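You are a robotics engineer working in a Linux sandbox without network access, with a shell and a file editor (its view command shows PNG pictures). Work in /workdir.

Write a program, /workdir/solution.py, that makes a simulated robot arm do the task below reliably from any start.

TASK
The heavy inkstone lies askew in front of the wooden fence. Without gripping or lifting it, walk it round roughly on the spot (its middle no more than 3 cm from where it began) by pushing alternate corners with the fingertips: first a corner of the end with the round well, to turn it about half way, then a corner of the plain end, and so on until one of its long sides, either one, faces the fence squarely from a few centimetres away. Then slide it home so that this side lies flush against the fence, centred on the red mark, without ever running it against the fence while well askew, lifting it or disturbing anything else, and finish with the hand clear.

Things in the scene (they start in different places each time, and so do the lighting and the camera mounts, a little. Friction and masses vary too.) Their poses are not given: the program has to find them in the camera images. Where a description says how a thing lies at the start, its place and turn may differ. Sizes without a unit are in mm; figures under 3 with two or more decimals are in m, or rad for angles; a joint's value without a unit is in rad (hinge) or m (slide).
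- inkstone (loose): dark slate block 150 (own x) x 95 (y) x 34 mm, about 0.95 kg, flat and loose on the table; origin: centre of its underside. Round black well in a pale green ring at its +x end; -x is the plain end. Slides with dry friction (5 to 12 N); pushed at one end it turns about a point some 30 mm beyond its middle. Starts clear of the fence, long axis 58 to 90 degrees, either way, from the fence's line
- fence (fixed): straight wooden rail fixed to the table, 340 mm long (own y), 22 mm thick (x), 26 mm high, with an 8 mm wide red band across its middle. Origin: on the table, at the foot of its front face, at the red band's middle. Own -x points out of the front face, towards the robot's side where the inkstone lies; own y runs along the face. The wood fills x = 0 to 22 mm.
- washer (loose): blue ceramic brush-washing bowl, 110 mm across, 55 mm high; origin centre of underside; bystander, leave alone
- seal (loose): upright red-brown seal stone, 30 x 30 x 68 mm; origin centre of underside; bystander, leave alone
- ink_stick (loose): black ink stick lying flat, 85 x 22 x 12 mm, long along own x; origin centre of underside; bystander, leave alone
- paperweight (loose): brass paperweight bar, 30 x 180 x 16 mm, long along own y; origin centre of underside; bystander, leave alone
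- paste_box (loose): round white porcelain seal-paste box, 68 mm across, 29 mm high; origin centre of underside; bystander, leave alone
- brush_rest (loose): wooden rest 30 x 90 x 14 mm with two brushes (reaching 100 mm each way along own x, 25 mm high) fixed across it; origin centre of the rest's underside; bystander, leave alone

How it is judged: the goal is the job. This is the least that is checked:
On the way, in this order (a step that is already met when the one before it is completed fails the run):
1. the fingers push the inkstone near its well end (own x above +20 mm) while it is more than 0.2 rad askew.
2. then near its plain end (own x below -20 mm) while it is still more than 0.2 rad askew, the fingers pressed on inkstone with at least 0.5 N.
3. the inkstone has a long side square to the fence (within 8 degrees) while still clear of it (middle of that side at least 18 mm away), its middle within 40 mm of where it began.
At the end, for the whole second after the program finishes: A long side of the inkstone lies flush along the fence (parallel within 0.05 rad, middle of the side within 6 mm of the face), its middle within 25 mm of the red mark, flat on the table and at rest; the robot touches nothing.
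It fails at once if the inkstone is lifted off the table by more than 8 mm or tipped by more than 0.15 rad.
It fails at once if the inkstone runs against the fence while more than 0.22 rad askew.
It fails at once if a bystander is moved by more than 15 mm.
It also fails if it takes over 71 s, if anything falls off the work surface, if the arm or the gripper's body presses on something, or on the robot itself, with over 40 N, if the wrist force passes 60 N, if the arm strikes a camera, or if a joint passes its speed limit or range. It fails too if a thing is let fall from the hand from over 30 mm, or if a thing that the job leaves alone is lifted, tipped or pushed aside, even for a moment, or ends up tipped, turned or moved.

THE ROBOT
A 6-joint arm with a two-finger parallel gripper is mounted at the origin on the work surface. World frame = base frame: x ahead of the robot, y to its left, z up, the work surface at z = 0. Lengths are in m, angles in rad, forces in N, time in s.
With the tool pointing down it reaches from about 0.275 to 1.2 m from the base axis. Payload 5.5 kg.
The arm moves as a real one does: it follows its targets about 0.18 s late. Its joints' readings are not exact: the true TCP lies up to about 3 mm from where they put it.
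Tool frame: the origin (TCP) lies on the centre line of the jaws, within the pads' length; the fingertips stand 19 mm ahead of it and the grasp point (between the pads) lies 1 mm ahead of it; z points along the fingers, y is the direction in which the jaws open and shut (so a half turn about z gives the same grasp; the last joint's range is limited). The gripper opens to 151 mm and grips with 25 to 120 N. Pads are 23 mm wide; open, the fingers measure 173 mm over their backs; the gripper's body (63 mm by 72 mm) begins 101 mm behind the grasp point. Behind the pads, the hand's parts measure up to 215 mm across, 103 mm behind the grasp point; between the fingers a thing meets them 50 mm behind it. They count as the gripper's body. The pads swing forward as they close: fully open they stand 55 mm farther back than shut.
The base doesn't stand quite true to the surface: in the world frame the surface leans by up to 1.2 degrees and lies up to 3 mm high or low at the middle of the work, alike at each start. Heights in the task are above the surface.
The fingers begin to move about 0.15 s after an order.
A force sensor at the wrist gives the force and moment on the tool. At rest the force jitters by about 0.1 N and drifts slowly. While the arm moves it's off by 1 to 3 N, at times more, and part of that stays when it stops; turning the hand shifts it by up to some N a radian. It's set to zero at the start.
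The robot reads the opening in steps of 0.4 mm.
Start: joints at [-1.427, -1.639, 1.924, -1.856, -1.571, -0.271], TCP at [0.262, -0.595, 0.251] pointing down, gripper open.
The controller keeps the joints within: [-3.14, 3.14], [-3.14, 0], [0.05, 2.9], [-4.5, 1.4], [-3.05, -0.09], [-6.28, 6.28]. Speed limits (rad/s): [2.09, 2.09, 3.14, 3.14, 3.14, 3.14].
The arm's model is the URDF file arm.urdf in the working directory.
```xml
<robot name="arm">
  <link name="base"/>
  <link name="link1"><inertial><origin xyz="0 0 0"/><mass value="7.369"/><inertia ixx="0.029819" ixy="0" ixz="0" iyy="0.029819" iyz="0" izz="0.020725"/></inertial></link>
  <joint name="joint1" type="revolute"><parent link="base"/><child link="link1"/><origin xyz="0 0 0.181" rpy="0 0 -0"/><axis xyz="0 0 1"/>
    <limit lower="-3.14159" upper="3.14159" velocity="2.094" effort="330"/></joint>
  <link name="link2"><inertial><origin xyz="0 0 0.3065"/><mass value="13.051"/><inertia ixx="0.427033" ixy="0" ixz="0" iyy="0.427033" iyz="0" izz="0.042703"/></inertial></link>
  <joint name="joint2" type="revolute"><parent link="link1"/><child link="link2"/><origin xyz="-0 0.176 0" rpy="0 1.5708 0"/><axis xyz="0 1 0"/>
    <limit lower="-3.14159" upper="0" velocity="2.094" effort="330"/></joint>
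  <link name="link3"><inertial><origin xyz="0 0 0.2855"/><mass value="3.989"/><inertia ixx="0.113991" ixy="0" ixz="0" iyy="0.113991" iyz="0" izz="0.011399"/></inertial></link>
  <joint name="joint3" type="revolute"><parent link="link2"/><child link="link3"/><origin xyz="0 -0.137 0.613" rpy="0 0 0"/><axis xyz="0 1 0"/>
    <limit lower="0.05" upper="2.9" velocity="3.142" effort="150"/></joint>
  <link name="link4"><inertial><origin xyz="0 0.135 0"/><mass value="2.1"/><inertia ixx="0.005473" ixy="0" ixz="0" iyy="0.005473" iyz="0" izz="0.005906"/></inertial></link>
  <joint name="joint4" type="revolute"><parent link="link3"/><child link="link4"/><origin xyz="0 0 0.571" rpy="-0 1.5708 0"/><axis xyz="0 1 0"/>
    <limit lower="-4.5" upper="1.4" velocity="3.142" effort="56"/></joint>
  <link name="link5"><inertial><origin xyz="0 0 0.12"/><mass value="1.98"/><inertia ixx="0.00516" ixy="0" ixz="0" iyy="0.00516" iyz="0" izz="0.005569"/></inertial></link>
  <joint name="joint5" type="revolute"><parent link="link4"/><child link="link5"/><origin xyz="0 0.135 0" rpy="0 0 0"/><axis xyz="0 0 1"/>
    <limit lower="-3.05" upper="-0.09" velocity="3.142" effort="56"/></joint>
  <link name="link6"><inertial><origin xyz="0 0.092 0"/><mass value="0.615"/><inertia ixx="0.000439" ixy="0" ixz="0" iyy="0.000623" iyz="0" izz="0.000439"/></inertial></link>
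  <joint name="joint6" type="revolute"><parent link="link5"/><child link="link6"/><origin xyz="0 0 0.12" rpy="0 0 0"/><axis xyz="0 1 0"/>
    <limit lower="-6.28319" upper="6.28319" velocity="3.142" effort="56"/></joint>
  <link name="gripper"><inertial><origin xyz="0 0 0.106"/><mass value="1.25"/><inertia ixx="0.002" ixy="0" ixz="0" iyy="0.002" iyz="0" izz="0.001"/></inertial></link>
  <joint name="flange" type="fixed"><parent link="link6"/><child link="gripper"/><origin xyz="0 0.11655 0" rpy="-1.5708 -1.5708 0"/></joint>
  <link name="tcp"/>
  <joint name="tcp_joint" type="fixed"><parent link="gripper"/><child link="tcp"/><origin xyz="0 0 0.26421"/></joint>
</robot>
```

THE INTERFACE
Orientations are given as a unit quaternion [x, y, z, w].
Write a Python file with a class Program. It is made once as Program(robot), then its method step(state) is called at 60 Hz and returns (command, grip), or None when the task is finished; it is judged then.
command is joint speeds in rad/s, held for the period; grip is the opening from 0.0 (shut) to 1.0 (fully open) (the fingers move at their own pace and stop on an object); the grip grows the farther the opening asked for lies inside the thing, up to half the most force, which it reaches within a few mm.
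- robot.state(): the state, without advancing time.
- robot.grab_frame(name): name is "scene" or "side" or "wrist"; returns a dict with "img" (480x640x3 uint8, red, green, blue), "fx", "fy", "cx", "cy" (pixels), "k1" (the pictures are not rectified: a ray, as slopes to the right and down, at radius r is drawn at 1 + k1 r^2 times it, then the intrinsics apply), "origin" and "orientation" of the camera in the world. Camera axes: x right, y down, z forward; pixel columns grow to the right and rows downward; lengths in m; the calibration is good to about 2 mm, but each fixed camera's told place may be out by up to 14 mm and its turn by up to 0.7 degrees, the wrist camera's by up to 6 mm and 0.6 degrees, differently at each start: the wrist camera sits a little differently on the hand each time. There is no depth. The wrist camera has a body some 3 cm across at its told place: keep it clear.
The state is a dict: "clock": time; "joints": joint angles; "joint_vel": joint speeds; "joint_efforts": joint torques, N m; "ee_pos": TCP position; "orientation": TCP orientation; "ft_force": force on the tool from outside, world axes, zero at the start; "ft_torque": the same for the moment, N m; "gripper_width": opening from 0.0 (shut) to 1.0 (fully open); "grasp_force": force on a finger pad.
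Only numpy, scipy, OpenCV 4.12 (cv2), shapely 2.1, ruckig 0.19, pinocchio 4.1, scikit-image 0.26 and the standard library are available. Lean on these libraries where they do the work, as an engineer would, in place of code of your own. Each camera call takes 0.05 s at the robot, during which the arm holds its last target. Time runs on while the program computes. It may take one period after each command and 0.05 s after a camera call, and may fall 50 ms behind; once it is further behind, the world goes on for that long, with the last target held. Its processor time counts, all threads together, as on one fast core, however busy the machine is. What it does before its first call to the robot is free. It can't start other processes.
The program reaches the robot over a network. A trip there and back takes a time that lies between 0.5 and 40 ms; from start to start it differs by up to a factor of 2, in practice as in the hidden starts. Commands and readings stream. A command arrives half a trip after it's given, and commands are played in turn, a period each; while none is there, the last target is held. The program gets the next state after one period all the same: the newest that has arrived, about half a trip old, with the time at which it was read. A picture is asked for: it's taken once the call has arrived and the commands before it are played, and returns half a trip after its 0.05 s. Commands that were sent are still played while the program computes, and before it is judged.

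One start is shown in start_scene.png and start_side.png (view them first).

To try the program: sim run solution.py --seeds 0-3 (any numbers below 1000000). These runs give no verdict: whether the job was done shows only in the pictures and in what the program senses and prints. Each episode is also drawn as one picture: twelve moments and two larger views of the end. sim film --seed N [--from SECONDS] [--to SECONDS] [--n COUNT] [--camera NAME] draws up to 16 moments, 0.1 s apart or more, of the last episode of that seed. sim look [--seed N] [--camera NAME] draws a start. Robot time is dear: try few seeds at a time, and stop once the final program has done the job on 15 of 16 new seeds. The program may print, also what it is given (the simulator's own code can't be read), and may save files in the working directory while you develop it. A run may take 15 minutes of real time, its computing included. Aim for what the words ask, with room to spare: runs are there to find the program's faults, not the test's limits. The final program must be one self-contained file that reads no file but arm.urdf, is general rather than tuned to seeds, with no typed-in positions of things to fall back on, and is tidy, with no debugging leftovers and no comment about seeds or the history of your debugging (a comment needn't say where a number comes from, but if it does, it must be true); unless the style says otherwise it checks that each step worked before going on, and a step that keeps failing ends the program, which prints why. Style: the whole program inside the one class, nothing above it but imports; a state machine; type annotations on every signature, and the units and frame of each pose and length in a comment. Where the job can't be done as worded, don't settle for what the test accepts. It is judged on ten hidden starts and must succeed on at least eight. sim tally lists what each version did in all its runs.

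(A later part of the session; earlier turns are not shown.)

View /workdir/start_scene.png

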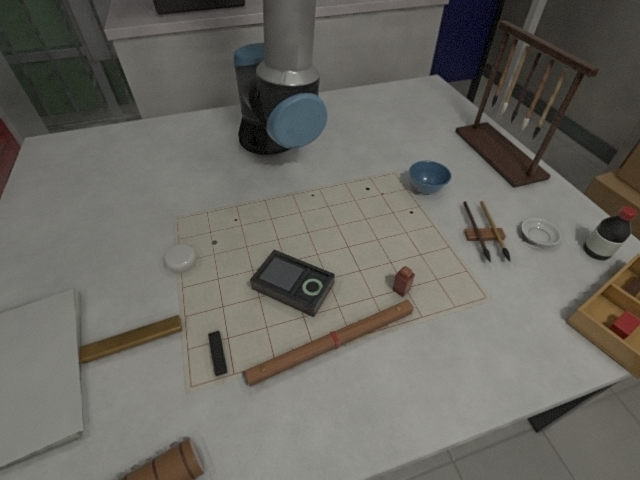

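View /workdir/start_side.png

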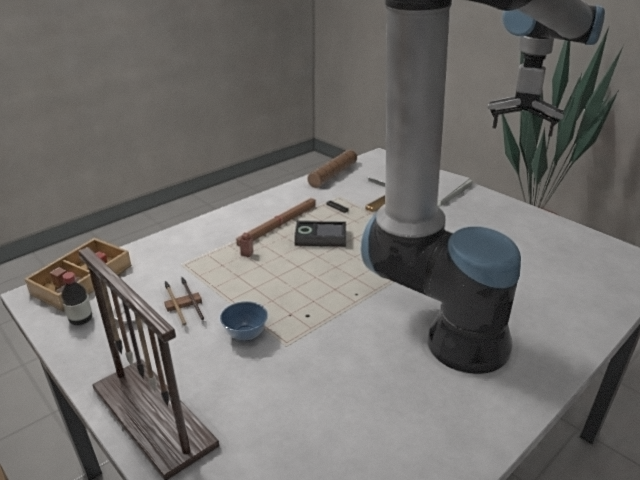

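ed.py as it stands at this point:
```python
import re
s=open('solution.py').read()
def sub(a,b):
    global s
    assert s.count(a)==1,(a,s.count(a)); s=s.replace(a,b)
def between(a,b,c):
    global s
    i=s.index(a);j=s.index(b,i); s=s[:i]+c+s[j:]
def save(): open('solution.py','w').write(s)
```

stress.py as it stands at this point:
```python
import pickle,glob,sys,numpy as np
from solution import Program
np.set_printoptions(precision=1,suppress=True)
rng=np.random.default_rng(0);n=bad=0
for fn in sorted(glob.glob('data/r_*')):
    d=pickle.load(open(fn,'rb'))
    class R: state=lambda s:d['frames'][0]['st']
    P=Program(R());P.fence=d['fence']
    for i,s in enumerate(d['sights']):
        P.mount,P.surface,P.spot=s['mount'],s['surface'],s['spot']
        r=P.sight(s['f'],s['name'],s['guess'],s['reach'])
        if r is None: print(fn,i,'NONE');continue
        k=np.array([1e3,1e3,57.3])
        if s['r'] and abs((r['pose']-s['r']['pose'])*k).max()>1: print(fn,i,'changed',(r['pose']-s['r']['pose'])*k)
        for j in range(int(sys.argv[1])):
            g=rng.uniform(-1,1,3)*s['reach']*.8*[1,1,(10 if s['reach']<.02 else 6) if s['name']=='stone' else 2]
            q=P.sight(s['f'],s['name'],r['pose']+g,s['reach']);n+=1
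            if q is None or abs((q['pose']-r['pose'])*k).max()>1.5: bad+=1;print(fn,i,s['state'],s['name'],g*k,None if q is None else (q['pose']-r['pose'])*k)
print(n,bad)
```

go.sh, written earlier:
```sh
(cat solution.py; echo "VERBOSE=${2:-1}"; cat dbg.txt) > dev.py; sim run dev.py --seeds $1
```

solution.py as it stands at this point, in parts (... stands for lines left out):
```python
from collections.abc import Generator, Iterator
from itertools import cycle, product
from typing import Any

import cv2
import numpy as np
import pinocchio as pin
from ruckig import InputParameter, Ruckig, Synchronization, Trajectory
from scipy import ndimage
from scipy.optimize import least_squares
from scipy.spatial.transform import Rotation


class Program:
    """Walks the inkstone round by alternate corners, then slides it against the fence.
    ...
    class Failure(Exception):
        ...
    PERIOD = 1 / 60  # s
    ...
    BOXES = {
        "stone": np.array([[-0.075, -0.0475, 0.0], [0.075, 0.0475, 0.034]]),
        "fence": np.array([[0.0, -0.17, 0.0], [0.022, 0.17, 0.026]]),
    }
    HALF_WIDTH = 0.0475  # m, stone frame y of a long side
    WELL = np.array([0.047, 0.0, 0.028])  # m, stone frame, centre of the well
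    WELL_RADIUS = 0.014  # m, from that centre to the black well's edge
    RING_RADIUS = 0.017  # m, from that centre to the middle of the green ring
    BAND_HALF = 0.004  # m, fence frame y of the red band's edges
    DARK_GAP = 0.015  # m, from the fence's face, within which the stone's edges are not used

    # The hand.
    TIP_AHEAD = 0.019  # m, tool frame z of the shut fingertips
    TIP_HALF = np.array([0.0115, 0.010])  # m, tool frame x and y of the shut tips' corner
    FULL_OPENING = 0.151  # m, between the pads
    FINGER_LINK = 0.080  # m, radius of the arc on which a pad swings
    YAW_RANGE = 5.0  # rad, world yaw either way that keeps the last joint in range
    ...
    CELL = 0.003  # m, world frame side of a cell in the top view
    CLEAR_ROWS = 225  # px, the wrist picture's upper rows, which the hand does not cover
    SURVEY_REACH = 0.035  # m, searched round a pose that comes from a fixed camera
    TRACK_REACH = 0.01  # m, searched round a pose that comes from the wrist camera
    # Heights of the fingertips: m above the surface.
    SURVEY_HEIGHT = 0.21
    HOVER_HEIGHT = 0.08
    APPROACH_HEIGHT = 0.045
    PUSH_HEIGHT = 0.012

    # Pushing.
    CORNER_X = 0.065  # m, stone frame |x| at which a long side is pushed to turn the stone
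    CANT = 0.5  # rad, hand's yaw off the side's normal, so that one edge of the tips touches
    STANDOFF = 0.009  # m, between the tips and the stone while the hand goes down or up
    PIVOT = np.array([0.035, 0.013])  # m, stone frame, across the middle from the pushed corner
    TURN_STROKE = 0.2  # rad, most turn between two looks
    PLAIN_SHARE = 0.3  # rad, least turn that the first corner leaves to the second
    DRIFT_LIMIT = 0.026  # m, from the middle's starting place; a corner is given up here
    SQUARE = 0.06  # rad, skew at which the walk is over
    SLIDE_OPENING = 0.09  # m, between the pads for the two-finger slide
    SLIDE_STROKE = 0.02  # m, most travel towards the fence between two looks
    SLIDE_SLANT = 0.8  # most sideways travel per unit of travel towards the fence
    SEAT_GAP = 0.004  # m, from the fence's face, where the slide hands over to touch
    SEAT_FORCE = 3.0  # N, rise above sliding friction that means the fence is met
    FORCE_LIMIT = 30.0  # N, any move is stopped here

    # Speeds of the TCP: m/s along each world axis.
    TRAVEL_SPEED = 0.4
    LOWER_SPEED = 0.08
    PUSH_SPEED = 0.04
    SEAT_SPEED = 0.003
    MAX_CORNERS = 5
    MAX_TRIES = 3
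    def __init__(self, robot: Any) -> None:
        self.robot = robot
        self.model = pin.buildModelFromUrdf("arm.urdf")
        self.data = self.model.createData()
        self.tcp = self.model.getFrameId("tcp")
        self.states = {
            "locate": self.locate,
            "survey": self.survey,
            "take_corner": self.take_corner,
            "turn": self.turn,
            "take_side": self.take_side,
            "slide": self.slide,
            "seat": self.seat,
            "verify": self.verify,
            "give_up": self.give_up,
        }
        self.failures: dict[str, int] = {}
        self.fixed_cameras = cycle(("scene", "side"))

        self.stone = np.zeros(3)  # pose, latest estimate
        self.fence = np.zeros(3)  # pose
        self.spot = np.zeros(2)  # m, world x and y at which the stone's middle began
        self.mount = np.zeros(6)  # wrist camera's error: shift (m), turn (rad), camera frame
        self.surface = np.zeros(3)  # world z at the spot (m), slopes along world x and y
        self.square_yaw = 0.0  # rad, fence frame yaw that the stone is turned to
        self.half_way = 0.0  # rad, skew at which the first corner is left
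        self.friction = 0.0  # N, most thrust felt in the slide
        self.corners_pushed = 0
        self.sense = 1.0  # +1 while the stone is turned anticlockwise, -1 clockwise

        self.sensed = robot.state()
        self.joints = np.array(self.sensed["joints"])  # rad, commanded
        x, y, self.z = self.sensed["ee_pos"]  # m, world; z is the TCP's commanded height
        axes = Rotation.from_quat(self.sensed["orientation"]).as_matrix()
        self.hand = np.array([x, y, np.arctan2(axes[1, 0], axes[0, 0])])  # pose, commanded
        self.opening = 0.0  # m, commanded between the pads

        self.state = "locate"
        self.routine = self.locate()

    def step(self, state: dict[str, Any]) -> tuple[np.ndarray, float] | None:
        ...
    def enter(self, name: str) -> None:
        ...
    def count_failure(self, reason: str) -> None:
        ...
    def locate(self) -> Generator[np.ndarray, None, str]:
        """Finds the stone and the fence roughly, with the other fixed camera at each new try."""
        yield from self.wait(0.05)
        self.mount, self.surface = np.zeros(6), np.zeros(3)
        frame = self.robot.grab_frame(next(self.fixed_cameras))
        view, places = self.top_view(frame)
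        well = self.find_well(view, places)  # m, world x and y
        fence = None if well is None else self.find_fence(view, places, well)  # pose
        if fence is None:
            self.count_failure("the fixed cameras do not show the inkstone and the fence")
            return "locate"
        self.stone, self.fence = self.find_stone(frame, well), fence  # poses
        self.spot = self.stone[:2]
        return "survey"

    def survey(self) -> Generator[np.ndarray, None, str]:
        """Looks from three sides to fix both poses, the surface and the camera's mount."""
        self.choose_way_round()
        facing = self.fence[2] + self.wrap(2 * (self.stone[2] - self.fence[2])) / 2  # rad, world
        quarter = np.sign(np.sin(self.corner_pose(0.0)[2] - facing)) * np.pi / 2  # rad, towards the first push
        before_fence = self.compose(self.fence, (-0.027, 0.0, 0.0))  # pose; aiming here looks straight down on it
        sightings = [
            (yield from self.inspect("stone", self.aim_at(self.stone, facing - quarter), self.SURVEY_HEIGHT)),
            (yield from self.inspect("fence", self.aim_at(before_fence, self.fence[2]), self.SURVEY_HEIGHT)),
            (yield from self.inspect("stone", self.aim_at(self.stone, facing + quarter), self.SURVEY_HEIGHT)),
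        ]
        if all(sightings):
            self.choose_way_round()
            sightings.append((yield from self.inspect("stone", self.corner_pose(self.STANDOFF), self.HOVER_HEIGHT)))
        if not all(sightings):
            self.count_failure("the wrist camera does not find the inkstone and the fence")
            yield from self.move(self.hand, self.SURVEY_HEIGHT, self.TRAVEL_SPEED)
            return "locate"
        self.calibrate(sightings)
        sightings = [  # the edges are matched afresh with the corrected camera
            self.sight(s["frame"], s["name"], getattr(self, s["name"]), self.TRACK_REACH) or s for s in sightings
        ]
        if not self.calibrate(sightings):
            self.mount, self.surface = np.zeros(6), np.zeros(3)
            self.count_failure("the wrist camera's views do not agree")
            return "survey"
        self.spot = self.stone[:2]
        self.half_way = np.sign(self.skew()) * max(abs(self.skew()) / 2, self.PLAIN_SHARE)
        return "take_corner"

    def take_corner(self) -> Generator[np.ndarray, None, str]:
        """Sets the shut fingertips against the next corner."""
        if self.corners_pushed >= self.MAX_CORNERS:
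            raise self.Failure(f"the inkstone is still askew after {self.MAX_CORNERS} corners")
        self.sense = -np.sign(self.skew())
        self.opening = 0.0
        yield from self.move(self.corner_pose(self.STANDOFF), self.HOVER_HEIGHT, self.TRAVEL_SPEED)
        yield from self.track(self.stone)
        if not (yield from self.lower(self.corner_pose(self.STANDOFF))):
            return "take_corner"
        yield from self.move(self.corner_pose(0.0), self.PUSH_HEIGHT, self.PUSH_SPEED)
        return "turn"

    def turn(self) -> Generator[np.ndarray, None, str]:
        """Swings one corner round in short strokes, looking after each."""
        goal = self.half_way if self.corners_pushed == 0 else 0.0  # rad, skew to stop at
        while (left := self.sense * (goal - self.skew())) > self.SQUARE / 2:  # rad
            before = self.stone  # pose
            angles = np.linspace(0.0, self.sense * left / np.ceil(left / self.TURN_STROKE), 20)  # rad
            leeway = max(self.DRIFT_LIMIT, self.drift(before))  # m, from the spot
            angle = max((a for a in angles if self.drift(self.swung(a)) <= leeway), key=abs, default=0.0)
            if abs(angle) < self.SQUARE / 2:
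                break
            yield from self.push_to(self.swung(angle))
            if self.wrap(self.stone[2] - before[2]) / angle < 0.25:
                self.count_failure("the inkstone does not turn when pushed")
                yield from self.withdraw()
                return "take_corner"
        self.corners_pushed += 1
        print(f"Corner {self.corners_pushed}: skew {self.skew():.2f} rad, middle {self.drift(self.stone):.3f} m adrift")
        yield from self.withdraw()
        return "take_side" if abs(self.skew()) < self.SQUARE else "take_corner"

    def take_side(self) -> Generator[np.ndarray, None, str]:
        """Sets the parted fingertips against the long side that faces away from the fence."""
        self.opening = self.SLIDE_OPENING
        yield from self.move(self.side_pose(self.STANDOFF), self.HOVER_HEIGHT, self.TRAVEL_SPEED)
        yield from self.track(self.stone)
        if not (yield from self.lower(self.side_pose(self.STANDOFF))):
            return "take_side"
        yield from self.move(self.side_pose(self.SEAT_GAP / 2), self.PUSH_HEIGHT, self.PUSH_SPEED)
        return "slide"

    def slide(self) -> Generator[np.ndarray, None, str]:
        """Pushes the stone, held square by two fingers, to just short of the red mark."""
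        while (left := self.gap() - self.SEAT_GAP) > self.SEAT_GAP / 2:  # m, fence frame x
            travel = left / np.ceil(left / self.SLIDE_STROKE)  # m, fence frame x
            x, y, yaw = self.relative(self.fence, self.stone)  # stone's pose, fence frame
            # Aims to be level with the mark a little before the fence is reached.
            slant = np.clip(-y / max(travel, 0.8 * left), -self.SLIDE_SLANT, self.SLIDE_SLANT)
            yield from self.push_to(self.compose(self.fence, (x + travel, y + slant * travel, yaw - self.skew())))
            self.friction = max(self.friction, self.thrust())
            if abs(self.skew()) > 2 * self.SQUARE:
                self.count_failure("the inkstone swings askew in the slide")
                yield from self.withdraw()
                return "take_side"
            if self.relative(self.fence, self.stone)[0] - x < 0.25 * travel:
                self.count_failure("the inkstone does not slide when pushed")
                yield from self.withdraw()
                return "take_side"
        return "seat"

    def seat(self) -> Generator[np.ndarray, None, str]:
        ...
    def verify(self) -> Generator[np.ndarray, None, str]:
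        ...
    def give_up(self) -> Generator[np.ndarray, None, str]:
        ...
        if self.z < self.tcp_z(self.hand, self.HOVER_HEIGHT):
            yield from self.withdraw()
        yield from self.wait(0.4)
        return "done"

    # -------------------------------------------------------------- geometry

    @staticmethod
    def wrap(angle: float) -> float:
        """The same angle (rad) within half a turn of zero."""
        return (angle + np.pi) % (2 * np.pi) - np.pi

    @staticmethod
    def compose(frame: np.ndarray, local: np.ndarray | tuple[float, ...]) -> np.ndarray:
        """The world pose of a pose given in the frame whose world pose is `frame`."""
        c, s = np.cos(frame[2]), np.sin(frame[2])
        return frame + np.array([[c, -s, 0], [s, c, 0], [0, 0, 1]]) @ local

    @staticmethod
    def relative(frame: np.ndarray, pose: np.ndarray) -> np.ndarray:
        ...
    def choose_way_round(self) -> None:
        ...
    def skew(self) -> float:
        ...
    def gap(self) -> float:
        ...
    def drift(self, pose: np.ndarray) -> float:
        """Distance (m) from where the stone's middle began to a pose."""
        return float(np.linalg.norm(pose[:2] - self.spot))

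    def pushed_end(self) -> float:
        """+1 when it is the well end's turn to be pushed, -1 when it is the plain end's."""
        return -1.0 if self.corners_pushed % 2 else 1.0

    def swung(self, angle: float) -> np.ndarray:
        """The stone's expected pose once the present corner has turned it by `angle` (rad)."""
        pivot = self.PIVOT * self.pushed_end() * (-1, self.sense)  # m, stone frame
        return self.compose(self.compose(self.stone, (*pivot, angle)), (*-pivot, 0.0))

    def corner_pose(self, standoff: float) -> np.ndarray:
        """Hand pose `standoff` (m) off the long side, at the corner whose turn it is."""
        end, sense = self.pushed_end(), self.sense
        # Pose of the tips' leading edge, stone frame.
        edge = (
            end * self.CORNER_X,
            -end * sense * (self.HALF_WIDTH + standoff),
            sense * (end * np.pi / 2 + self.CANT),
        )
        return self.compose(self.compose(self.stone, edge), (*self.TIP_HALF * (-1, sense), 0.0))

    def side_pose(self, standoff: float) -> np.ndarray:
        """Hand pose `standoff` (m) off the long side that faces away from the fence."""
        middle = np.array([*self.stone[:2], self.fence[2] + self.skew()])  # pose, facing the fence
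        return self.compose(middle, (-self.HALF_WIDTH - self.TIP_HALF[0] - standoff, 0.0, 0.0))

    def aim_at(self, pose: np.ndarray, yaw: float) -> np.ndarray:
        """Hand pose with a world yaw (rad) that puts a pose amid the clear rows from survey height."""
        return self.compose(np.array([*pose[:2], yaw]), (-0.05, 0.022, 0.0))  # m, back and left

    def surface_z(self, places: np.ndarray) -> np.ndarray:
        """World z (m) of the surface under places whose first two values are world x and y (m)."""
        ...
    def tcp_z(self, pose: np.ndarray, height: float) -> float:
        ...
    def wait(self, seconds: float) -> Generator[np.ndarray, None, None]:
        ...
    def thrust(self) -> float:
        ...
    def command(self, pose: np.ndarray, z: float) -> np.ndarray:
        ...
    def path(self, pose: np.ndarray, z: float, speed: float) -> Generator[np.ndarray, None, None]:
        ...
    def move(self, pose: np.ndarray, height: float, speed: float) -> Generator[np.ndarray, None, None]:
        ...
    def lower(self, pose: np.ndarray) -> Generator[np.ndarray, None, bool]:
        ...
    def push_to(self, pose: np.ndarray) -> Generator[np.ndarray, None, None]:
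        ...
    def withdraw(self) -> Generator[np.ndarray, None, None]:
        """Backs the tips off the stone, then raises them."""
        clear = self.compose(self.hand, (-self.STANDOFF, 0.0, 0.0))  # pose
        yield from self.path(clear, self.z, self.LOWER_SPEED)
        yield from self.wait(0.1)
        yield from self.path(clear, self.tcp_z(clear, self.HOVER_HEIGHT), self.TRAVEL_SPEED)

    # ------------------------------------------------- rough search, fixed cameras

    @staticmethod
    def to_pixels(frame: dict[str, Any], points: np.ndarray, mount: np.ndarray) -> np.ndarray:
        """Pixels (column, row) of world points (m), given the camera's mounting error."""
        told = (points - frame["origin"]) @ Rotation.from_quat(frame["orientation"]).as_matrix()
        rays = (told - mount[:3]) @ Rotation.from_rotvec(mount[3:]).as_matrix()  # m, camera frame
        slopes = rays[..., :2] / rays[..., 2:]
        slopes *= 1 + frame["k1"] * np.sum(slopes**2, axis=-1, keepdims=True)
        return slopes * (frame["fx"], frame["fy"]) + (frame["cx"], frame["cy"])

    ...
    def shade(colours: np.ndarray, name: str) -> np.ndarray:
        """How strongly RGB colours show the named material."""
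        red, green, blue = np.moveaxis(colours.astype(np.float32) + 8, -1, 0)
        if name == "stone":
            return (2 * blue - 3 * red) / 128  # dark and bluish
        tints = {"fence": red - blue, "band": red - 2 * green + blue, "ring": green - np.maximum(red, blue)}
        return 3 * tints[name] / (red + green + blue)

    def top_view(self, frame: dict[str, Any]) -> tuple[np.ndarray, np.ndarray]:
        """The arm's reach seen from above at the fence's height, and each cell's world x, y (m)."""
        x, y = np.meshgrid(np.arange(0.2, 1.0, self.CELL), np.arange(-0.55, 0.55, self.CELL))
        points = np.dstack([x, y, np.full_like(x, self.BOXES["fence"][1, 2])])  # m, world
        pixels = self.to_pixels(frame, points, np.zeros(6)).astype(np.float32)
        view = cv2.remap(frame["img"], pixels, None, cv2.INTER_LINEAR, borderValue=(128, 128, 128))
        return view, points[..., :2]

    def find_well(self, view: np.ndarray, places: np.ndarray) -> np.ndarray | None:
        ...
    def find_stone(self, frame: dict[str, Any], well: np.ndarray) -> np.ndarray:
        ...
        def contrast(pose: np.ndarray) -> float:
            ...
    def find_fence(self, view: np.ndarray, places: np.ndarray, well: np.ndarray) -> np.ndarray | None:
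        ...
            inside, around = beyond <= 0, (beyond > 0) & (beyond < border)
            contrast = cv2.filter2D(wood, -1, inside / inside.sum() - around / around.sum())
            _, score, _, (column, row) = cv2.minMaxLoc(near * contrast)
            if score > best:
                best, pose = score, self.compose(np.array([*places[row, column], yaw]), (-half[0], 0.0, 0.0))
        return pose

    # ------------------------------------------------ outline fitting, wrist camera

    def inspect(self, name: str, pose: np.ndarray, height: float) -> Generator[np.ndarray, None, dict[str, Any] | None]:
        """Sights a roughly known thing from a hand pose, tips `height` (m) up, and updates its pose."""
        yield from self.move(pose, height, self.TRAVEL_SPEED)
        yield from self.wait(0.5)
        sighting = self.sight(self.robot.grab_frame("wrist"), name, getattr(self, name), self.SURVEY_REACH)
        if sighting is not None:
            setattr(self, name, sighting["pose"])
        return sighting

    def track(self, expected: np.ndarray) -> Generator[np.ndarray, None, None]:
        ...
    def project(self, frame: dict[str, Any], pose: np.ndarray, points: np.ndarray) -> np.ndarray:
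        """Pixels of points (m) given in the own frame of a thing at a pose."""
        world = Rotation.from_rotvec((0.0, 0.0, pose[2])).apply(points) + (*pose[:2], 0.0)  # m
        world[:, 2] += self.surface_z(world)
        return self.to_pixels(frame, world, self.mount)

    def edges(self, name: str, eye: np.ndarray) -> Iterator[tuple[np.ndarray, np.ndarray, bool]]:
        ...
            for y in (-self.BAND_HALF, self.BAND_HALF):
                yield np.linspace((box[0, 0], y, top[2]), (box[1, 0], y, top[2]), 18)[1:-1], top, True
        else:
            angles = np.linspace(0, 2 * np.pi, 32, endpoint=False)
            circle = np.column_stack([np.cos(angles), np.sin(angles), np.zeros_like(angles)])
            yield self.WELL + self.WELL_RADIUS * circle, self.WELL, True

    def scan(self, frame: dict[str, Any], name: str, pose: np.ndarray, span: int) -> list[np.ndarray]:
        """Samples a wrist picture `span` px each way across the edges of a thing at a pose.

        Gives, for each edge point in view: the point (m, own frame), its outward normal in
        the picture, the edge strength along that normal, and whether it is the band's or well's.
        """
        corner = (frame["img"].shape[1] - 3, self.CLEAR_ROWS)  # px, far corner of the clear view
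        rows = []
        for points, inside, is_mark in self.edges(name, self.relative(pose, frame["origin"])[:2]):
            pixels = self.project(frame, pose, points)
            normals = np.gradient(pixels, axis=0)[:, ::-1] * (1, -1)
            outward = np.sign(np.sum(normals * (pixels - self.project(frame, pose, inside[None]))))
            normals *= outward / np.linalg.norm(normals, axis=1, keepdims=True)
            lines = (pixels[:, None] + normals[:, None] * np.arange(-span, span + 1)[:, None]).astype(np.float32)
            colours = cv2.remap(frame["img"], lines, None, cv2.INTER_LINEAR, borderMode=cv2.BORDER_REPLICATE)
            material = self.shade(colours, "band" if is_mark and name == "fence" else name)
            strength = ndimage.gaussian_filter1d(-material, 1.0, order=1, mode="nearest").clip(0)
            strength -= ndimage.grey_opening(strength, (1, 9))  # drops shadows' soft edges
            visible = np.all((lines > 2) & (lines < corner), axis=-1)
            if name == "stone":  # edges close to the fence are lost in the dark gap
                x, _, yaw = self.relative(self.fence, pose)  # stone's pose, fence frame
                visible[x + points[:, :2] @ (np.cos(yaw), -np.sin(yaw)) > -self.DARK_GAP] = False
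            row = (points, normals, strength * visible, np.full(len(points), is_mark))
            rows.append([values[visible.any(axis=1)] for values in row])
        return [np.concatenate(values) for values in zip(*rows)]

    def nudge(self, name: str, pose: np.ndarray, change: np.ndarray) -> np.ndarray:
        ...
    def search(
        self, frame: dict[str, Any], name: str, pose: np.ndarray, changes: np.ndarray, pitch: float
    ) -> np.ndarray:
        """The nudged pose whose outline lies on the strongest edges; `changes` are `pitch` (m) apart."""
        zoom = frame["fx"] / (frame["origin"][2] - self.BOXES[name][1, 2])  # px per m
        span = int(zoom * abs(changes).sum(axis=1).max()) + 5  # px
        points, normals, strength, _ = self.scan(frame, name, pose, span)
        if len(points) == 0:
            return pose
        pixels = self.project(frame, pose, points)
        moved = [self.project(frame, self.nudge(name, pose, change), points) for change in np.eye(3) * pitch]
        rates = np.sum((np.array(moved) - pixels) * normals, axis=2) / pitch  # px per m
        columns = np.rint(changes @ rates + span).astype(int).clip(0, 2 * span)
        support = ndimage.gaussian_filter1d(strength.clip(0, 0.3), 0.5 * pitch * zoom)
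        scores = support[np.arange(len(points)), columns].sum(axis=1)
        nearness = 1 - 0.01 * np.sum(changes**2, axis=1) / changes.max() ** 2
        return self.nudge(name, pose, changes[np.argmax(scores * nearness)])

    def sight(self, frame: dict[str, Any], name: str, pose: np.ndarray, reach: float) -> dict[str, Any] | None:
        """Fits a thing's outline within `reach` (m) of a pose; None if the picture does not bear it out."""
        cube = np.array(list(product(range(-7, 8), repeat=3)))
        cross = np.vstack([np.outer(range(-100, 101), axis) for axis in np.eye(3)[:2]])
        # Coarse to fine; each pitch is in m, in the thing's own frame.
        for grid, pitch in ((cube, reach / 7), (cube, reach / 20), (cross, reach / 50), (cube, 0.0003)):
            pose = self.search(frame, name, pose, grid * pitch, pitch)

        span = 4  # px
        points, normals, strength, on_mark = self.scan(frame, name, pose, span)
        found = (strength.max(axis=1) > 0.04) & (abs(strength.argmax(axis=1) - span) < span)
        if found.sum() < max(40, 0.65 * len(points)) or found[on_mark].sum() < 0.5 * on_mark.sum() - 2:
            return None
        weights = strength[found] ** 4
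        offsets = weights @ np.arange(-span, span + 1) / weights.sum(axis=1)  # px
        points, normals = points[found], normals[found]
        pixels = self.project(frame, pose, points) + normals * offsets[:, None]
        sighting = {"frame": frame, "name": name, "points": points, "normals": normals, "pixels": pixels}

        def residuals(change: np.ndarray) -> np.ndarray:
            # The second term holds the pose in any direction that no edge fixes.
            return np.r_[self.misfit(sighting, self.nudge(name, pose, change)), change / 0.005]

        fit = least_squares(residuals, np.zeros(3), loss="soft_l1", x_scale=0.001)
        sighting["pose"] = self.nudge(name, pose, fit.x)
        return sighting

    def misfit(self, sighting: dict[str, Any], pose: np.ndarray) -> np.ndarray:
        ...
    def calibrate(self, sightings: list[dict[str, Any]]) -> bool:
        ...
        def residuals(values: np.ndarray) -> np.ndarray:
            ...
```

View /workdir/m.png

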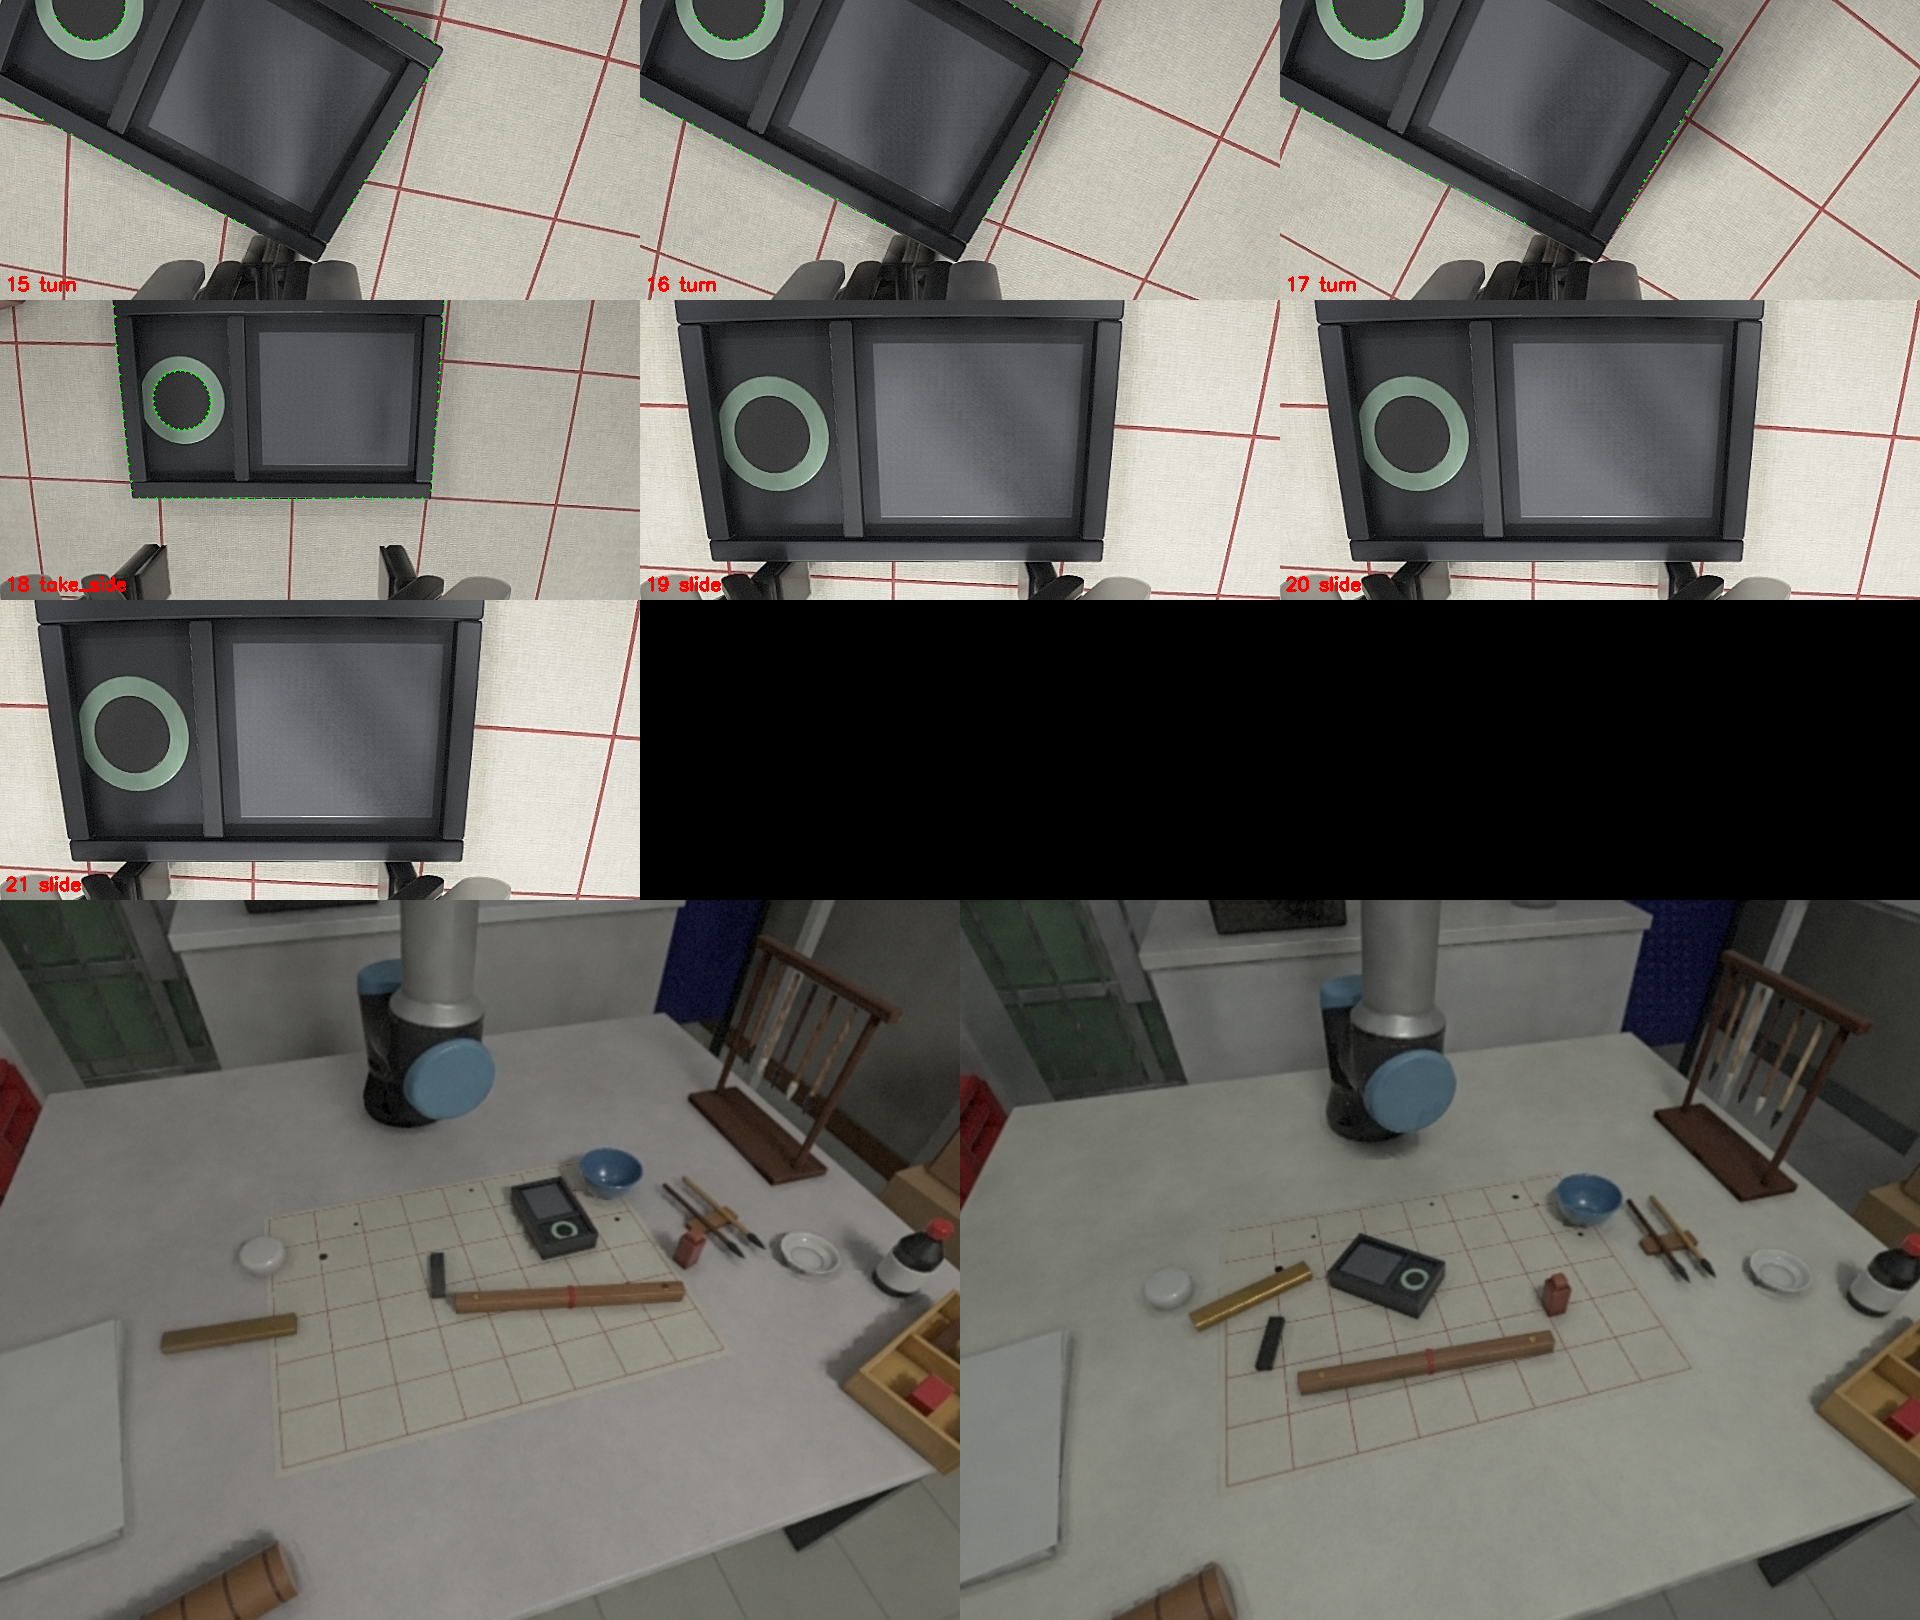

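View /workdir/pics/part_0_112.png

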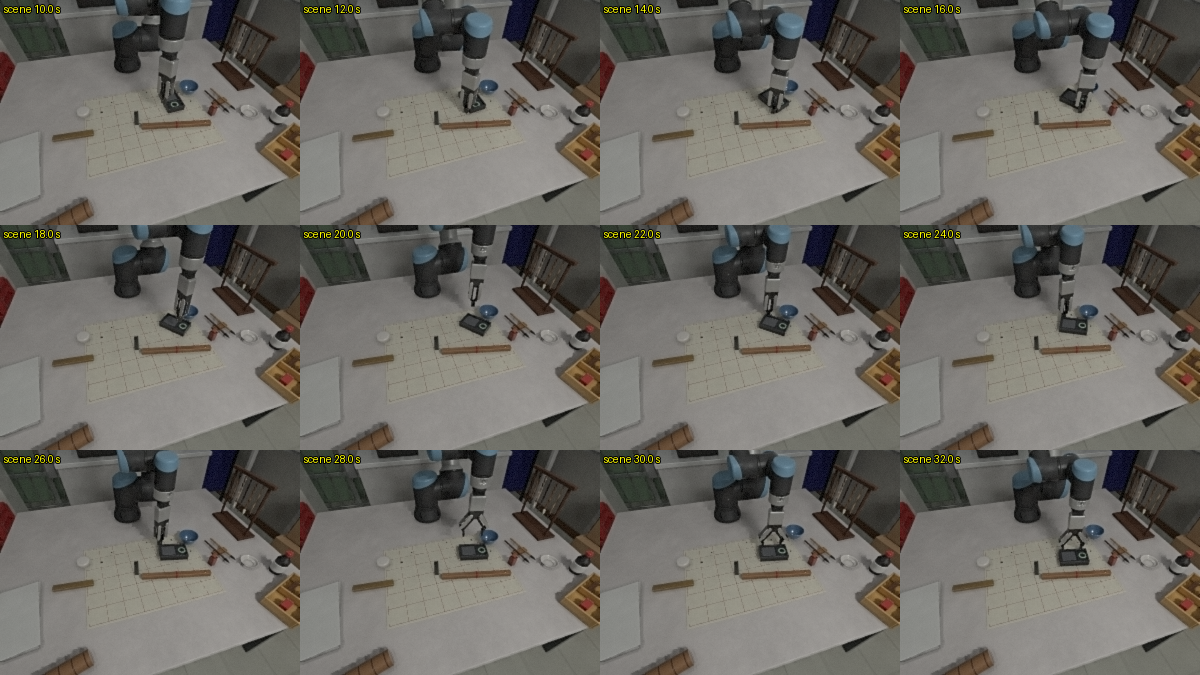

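```bash
cd /workdir; python3 - <<'E'
from ed import *
sub("import pinocchio as pin\n","import pinocchio as pin\nimport shapely\n")
# border handling
sub("pose: np.ndarray, span: int) -> list[np.ndarray]:","pose: np.ndarray, span: int, whole: bool) -> list[np.ndarray]:")
sub("and whether it is the band's or well's.\n        \"\"\"\n        corner","and whether it is the band's or well's.\n        With `whole`, a point is in view only if all its samples are.\n        \"\"\"\n        corner")
sub("            rows.append([values[visible.any(axis=1)] for values in row])","            in_view = visible.all(axis=1) if whole else visible.any(axis=1)\n            rows.append([values[in_view] for values in row])")
sub("_ = self.scan(frame, name, pose, span)","_ = self.scan(frame, name, pose, span, whole=False)")
sub("on_mark = self.scan(frame, name, pose, span)","on_mark = self.scan(frame, name, pose, span, whole=True)")
# bystanders
sub("    CORNER_X = 0.065  # m, stone frame |x| at which a long side is pushed to turn the stone\n","    ROOM = 0.015  # m, wanted on the table between the tips and a bystander\n    CORNER_XS = (0.065, 0.055, 0.045)  # m, stone frame |x| at which a long side is pushed, best first\n")
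sub("    SLIDE_OPENING = 0.09  # m, between the pads for the two-finger slide\n","    SLIDE_OPENINGS = (0.09, 0.06, 0.03, 0.0)  # m, between the pads in the slide, best first\n")
sub("end * self.CORNER_X,","end * corner_x,")
sub('''def corner_pose(self, standoff: float) -> np.ndarray:
        """Hand pose `standoff` (m) off the long side, at the corner whose turn it is."""''','''def corner_pose(self, standoff: float, corner_x: float = CORNER_XS[0]) -> np.ndarray:
        """Hand pose `standoff` (m) off the corner whose turn it is, at stone frame |x| `corner_x` (m)."""''')
sub('''        if not (yield from self.lower(self.corner_pose(self.STANDOFF))):
            return "take_corner"
        yield from self.move(self.corner_pose(0.0),''','''        corner_x = self.roomy(self.CORNER_XS, self.room_at_corner)  # m, stone frame
        if not (yield from self.lower(self.corner_pose(self.STANDOFF, corner_x))):
            return "take_corner"
        yield from self.move(self.corner_pose(0.0, corner_x),''')
sub("self.opening = self.SLIDE_OPENING\n","self.opening = self.roomy(self.SLIDE_OPENINGS, self.room_at_side)\n")
sub("Sets the parted fingertips against the long side that faces away from the fence.","Sets the tips, parted as far as bystanders allow, against the side away from the fence.")
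sub('''            slant = np.clip(-y / max(travel, 0.8 * left), -self.SLIDE_SLANT, self.SLIDE_SLANT)
''','''            slant = -y / max(travel, 0.8 * left)
            if abs(slant) > most_slant and self.roomy(self.SLIDE_OPENINGS, self.room_at_side) > self.opening:
                yield from self.withdraw()
                return "take_side"
            slant = np.clip(slant, -most_slant, most_slant)
''')
sub('''short of the red mark."""
''','''short of the red mark."""
        # The line of the push has to pass between the fingers and through the stone's middle.
        most_slant = min(self.SLIDE_SLANT, self.opening / 2 / self.HALF_WIDTH)
''')
between("        sightings = [\n            (yield","        if all(sightings)",'''        behind_stone = self.compose(np.array([*self.spot, self.fence[2]]), (-0.1, 0.0, 0.0))  # pose
        high = self.SURVEY_HEIGHT  # m, tips above the surface
        sightings = [(yield from self.inspect("stone", self.aim_at(self.stone, facing - quarter), high))]
        rear_view = yield from self.look_from(self.aim_at(behind_stone, self.fence[2]), high)
        sightings.append((yield from self.inspect("fence", self.aim_at(before_fence, self.fence[2]), high)))
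        sightings.append((yield from self.inspect("stone", self.aim_at(self.stone, facing + quarter), high)))
''')
sub("to fix both poses, the surface and the camera's mount.","to fix both poses, the surface, the camera's mount and bystanders.")
sub("        self.half_way = np.sign","        self.bystanders = self.find_bystanders(rear_view)\n        self.half_way = np.sign")
sub("        self.square_yaw = 0.0","        self.bystanders = shapely.MultiPoint()  # m, world x and y of places that they cover\n        self.square_yaw = 0.0")
sub('''        yield from self.move(pose, height, self.TRAVEL_SPEED)
        yield from self.wait(0.5)
        sighting = self.sight(self.robot.grab_frame("wrist"), name,''','''        frame = yield from self.look_from(pose, height)
        sighting = self.sight(frame, name,''')
sub("    def inspect(",'''    def look_from(self, pose: np.ndarray, height: float) -> Generator[np.ndarray, None, dict[str, Any]]:
        """Takes a wrist picture from a hand pose with the tips `height` (m) above the surface."""
        yield from self.move(pose, height, self.TRAVEL_SPEED)
        yield from self.wait(0.5)
        return self.robot.grab_frame("wrist")

    def inspect(''')
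between("    def top_view(","        view = cv2.remap",'''    def top_view(self, frame: dict[str, Any], height: float) -> tuple[np.ndarray, np.ndarray]:
        """The plane `height` (m) above the surface seen from above, and each cell's world x, y (m)."""
        places = np.dstack(np.meshgrid(np.arange(0.2, 1.0, self.CELL), np.arange(-0.55, 0.55, self.CELL)))
        points = np.dstack([places, self.surface_z(places) + height])  # m, world
        pixels = self.to_pixels(frame, points).astype(np.float32)
''')
sub("return view, points[..., :2]","return view, places")
sub("self.top_view(frame)","self.top_view(frame, self.WELL[2])")
sub('''    @staticmethod
    def to_pixels(frame: dict[str, Any], points: np.ndarray, mount: np.ndarray)''','''    def to_pixels(self, frame: dict[str, Any], points: np.ndarray)''')
sub("given the camera's mounting error","allowing for the mounting error once known")
sub("(told - mount[:3]) @ Rotation.from_rotvec(mount[3:])","(told - self.mount[:3]) @ Rotation.from_rotvec(self.mount[3:])")
sub("world, self.mount)","world)")
sub("------------------------------------------------- rough search, fixed cameras","------------------------------------------------------ search by colour")
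sub("    # ------------------------------------------------ outline fitting, wrist camera\n",'''    def find_bystanders(self, frame: dict[str, Any]) -> shapely.MultiPoint:
        """World x and y (m) of places near the stone that blue, brass or wooden things cover."""
        covered = []
        for warmth, height in ((-1, self.WASHER_HEIGHT), (1, self.PAPERWEIGHT_HEIGHT)):
            view, places = self.top_view(frame, height)
            coloured = warmth * self.shade(view, "fence") > 0.3
            solid = ndimage.binary_opening(coloured, np.ones((3, 3)))  # drops the paper's red lines
            covered.append(places[solid & (np.linalg.norm(places - self.spot, axis=2) < 0.25)])  # m, from the spot
        return shapely.MultiPoint(np.vstack(covered))

    # ----------------------------------------- outline fitting, wrist camera
''')
sub("    DARK_GAP =","    WASHER_HEIGHT = 0.055  # m, of its rim above the surface\n    PAPERWEIGHT_HEIGHT = 0.016  # m, of its top above the surface\n    DARK_GAP =")
sub("    def aim_at(",'''    def room(self, pose: np.ndarray, opening: float) -> float:
        """Distance (m) to the nearest bystander from tips `opening` (m) apart at a hand pose."""
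        if self.bystanders.is_empty:
            return np.inf
        x, y = self.TIP_HALF + (0.0, opening / 2)  # m, tool frame
        corners = [self.compose(pose, (*corner, 0.0))[:2] for corner in product((-x, x), (-y, y))]  # m, world
        return shapely.MultiPoint(corners).convex_hull.distance(self.bystanders)

    def room_at_corner(self, corner_x: float) -> float:
        """Least room (m) over the coming swing if the push is at stone frame |x| `corner_x` (m)."""
        hold = self.relative(self.stone, self.corner_pose(self.STANDOFF, corner_x))  # hand pose, stone frame
        angles = np.linspace(0.0, self.sense * self.turn_left(), 8)  # rad
        return min(self.room(self.compose(self.swung(angle), hold), 0.0) for angle in angles)

    def room_at_side(self, opening: float) -> float:
        """Room (m) behind the stone for tips `opening` (m) apart."""
        return self.room(self.side_pose(self.STANDOFF), opening)

    def roomy(self, options: tuple[float, ...], room: Callable[[float], float]) -> float:
        """The first option that leaves the wanted room, or else the one that leaves the most."""
        best = max(options, key=dict(zip(options, np.minimum(list(map(room, options)), self.ROOM))).get)
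        if room(best) < self.CELL:
            raise self.Failure("a bystander leaves no room for the fingertips")
        return best

    def aim_at(''')
between("        best = max(options, key","    def aim_at",'''        rooms = [min(room(option), self.ROOM) for option in options]  # m
        if max(rooms) < self.CELL:
            raise self.Failure("a bystander leaves no room for the fingertips")
        return options[np.argmax(rooms)]

''')
between("        goal = self.half_way if","            before = self.stone","        while (left := self.turn_left()) > self.SQUARE / 2:  # rad\n")
sub("    def swung(",'''    def turn_left(self) -> float:
        """Angle (rad) by which the present corner has yet to turn the stone."""
        goal = self.half_way if self.corners_pushed == 0 else 0.0  # rad, skew to stop at
        return self.sense * (goal - self.skew())

    def swung(''')
sub("import Generator,","import Callable, Generator,")
save()
E
cat >> dbg.txt <<'E'
    def roomy(s,o,room):
        print('room',o,[round(room(x)*1e3,1) for x in o]);return super().roomy(o,room)
    def find_bystanders(s,f):
        r=super().find_bystanders(f);im=f['img'][...,::-1].copy();p=shapely.get_coordinates(r)
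        for h,c in ((.055,(0,255,255)),):
            for q in s.to_pixels(f,np.c_[p,np.full(len(p),h)]): cv2.circle(im,tuple(np.rint(q).astype(int).tolist()),1,c,-1)
        cv2.imwrite('data/b_%.4f.png'%s.frames[0]['origin'][0],im);return r
E
awk 'length>120{print FNR}' solution.py; python3 stress.py 3 | grep -v changed; sh go.sh 112; sh go.sh 108 0;  sh go.sh 7
```

```text
data/r_1.0348-0.1378.pkl 19 NONE
data/r_1.0348-0.1378.pkl 20 NONE
data/r_1.0348-0.1378.pkl 21 NONE
495 0
seed 112: ran (41.88 s, 0.54 s of it while the program computed)
  peaks (forces smoothed over 0.04 s; joint_speed as a share of its limit): {'wrist_N': 10.55, 'joint_speed': 0.61}
  printed:
    cal True [-0.0041  0.0006  0.0007 -0.001  -0.0003 -0.0004] [0.0004 0.0108 0.0068] [0.4321 0.1487] [0.31, 0.48, 0.3, 0.38]
    cal True [-0.004   0.0006  0.0007 -0.001  -0.0005 -0.0002] [0.0005 0.0137 0.0096] [0.4321 0.1487] [0.32, 0.52, 0.31, 0.33]
    11.7 take_corner rel [-158.    -0.1   13.6] err [ 0.  -0.  -0.1] hand [ 61.8 -71.3 118.7] drift 0.1 F [ 0. -0. -0.] 105
    room (0.065, 0.055, 0.045) [119.2, 117.2, 116.1]
    14.3 turn rel [-158.1    6.4   23. ] err [-0.2  0.4 -0.2] hand [ 62.1 -62.6 118.8] drift 6.5 F [-0.4 -0.9  0. ] 81
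    15.4 turn rel [-159.    12.6   32.5] err [-0.1  0.1 -0. ] hand [ 62.2 -62.6 118.9] drift 12.7 F [-0.8 -1.1 -0.1] 82
    16.5 turn rel [-161.    18.6   42.2] err [-0.1  0.1 -0. ] hand [ 62.4 -62.7 118.9] drift 18.9 F [-0.8 -1.  -0.2] 81
    17.6 turn rel [-163.9   24.2   51.8] err [-0.   0.  -0.1] hand [ 62.5 -62.7 119. ] drift 25.0 F [-0.8 -0.8 -0.3] 78
    Corner 1: skew -0.67 rad, middle 0.025 m adrift
    21.5 take_corner rel [-164.    24.3   52. ] err [0.  0.2 0.2] hand [-61.5  71.4 -61.6] drift 25.1 F [-0.  -0.3 -0. ] 82
    room (0.065, 0.055, 0.045) [32.6, 23.8, 15.0]
    24.2 turn rel [-159.7   19.5   61.4] err [ 0.4 -0.4 -0.1] hand [-62.3  62.7 -61.3] drift 19.7 F [0.5 0.9 0.6] 57
    25.2 turn rel [-155.3   15.2   70.9] err [ 0. -0. -0.] hand [-62.3  62.7 -61.2] drift 15.5 F [0.6 1.1 0.7] 59
    26.3 turn rel [-150.2   11.6   80.4] err [-0.  0. -0.] hand [-62.3  62.7 -61.2] drift 14.1 F [0.5 1.  0.8] 61
    27.3 turn rel [-144.5    9.1   90. ] err [ 0.1  0.  -0. ] hand [-62.5  62.6 -61.2] drift 16.3 F [0.6 0.9 0.8] 61
    Corner 2: skew -0.00 rad, middle 0.016 m adrift
    room (0.09, 0.06, 0.03, 0.0) [0.0, 13.5, 28.2, 42.8]
    29.8 take_side rel [-144.6    9.2   90. ] err [0.  0.1 0. ] hand [ -0.   67.9 -90. ] drift 16.3 F [ 0.1 -0.1 -0.1] 142
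    32.4 slide rel [-127.4    7.4   90.5] err [0.5 1.4 0.5] hand [ -0.   59.6 -90.5] drift 31.5 F [0.4 2.3 1.9] 103
    33.4 slide rel [-108.4    5.1   90. ] err [-0.  0.  0.] hand [  0.   59.6 -90.5] drift 49.9 F [0.2 2.4 1.6] 103
    34.5 slide rel [-89.5   2.9  90. ] err [-0.  0. -0.] hand [  0.   59.6 -90.5] drift 68.6 F [0.1 2.5 1.5] 103
    35.5 slide rel [-70.6   1.1  90.1] err [-0.   0.2  0.1] hand [  0.1  59.4 -90.6] drift 87.4 F [0.4 2.5 1.6] 103
    36.5 slide rel [-51.5   0.   89.8] err [ 0.   0.  -0.2] hand [ -0.1  59.4 -90.4] drift 106.5 F [-0.   2.4  1.4] 64
    40.5 verify rel [-47.5   0.1  90. ] err [ 0.1 -4.   0.3] hand [ 22.   53.9 -90. ] drift 110.5 F [-0.  -0.2 -0.2] 102
    The inkstone is home: gap 0.0 mm, skew 0.001 rad, 0.1 mm off the mark
    log 1.0396-0.1565 corners 2 maxdrift 25.0 start [-0.158  -0.0001  0.2371]
seed 112 drawn, picture: /workdir/pics/film_32_112.png
1 run
seed 108: ran (37.84 s, 0.55 s of it while the program computed)
  peaks (forces smoothed over 0.04 s; joint_speed as a share of its limit): {'wrist_N': 12.14, 'joint_speed': 0.62}
  printed:
    cal True [-0.0031 -0.0023 -0.0028  0.0024  0.0048  0.003 ] [-0.0015  0.0048 -0.0012] [ 0.4536 -0.0569] [0.49, 0.57, 0.48, 1.2]
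    cal True [-0.0022 -0.0031 -0.0038 -0.0002  0.0046 -0.0053] [-0.0018  0.0094  0.0052] [ 0.4536 -0.0569] [0.36, 0.57, 0.47, 0.3]
    room (0.065, 0.055, 0.045) [157.3, 147.3, 137.4]
    Corner 1: skew -0.32 rad, middle 0.012 m adrift
    room (0.065, 0.055, 0.045) [52.1, 60.9, 69.7]
    Corner 2: skew 0.00 rad, middle 0.004 m adrift
    room (0.09, 0.06, 0.03, 0.0) [64.0, 78.8, 93.6, 108.5]
    The inkstone is home: gap 0.3 mm, skew 0.001 rad, -0.7 mm off the mark
    log 1.0251-0.1372 corners 2 maxdrift 11.8 start [-0.1529 -0.0344  0.9327]
seed 108 drawn, picture: /workdir/pics/film_33_108.png
1 run
seed 7: ran (37.67 s, 0.53 s of it while the program computed)
  peaks (forces smoothed over 0.04 s; joint_speed as a share of its limit): {'wrist_N': 10.9, 'joint_speed': 0.59}
  printed:
    cal True [ 0.0009  0.0006  0.0006  0.0074 -0.001  -0.002 ] [0.0004 0.0075 0.0071] [0.428  0.1998] [0.43, 0.51, 0.31, 0.33]
    cal True [ 0.0009  0.0006  0.0007  0.0075 -0.001  -0.0024] [0.0004 0.0078 0.0076] [0.428  0.1998] [0.49, 0.51, 0.31, 0.46]
    11.7 take_corner rel [-151.1   30.9   48.8] err [-0.   0.  -0.1] hand [ 61.8 -71.4 118.7] drift 0.0 F [-0.4 -0.6  0.1] 104
    room (0.065, 0.055, 0.045) [144.7, 145.9, 147.7]
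    14.4 turn rel [-155.    36.5   59.1] err [-0.1  0.2  0. ] hand [ 61.8 -62.6 118.6] drift 6.9 F [-0.9 -0.9 -0.4] 77
    15.5 turn rel [-159.8   41.4   69.4] err [ 0.   0.1 -0. ] hand [ 61.8 -62.7 118.7] drift 13.7 F [-0.8 -0.6 -0.7] 77
    Corner 1: skew -0.36 rad, middle 0.014 m adrift
    19.4 take_corner rel [-160.    41.4   69.6] err [-0.1  0.2  0.1] hand [-61.5  71.3 -61.5] drift 13.8 F [-0.2  0.1 -0.1] 95
    room (0.065, 0.055, 0.045) [105.7, 96.8, 87.9]
    22.1 turn rel [-154.2   37.9   79.8] err [ 0.5 -0.3 -0. ] hand [-62.2  62.7 -61.4] drift 7.7 F [0.4 1.2 0.8] 64
    23.1 turn rel [-148.2   34.9   89.9] err [-0.1 -0.  -0.1] hand [-62.2  62.7 -61.3] drift 5.0 F [0.7 1.3 0.7] 65
    Corner 2: skew -0.00 rad, middle 0.005 m adrift
    room (0.09, 0.06, 0.03, 0.0) [37.7, 52.4, 67.2, 82.1]
    25.5 take_side rel [-148.1   35.    90. ] err [ 0.1 -0.1  0.1] hand [ -0.   68.1 -90.1] drift 5.1 F [0.1 0.1 0.3] 144
    28.1 slide rel [-130.1   27.5   90.6] err [1.2 1.4 0.6] hand [ -0.6  59.6 -90.6] drift 21.2 F [0.9 2.5 1.9] 100
    29.2 slide rel [-110.5   19.    90. ] err [0.1 0.  0. ] hand [ -0.6  59.6 -90.7] drift 42.3 F [1.2 2.3 1.7] 100
    30.2 slide rel [-90.8  11.1  90. ] err [ 0.1 -0.   0. ] hand [ -0.7  59.6 -90.7] drift 63.4 F [1.1 2.6 2.3] 100
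    31.3 slide rel [-71.2   4.3  90.1] err [0.1 0.1 0.1] hand [ -0.7  59.6 -90.7] drift 84.2 F [1.  2.4 2.1] 98
    32.4 slide rel [-51.5   0.1  90.2] err [0.1 0.  0.2] hand [ -0.6  59.6 -90.9] drift 104.2 F [0.6 2.9 2.5] 58
    36.3 verify rel [-47.9  -0.5  89.9] err [-0.6 -3.7 -0.3] hand [ 22.5  53.7 -89.9] drift 107.9 F [-0.1  0.1  0.2] 103
    The inkstone is home: gap 0.4 mm, skew -0.002 rad, -0.5 mm off the mark
    log 1.0063-0.1705 corners 2 maxdrift 13.7 start [-0.1511  0.0309  0.8519]
seed 7 drawn, picture: /workdir/pics/film_34_7.png
1 run
```

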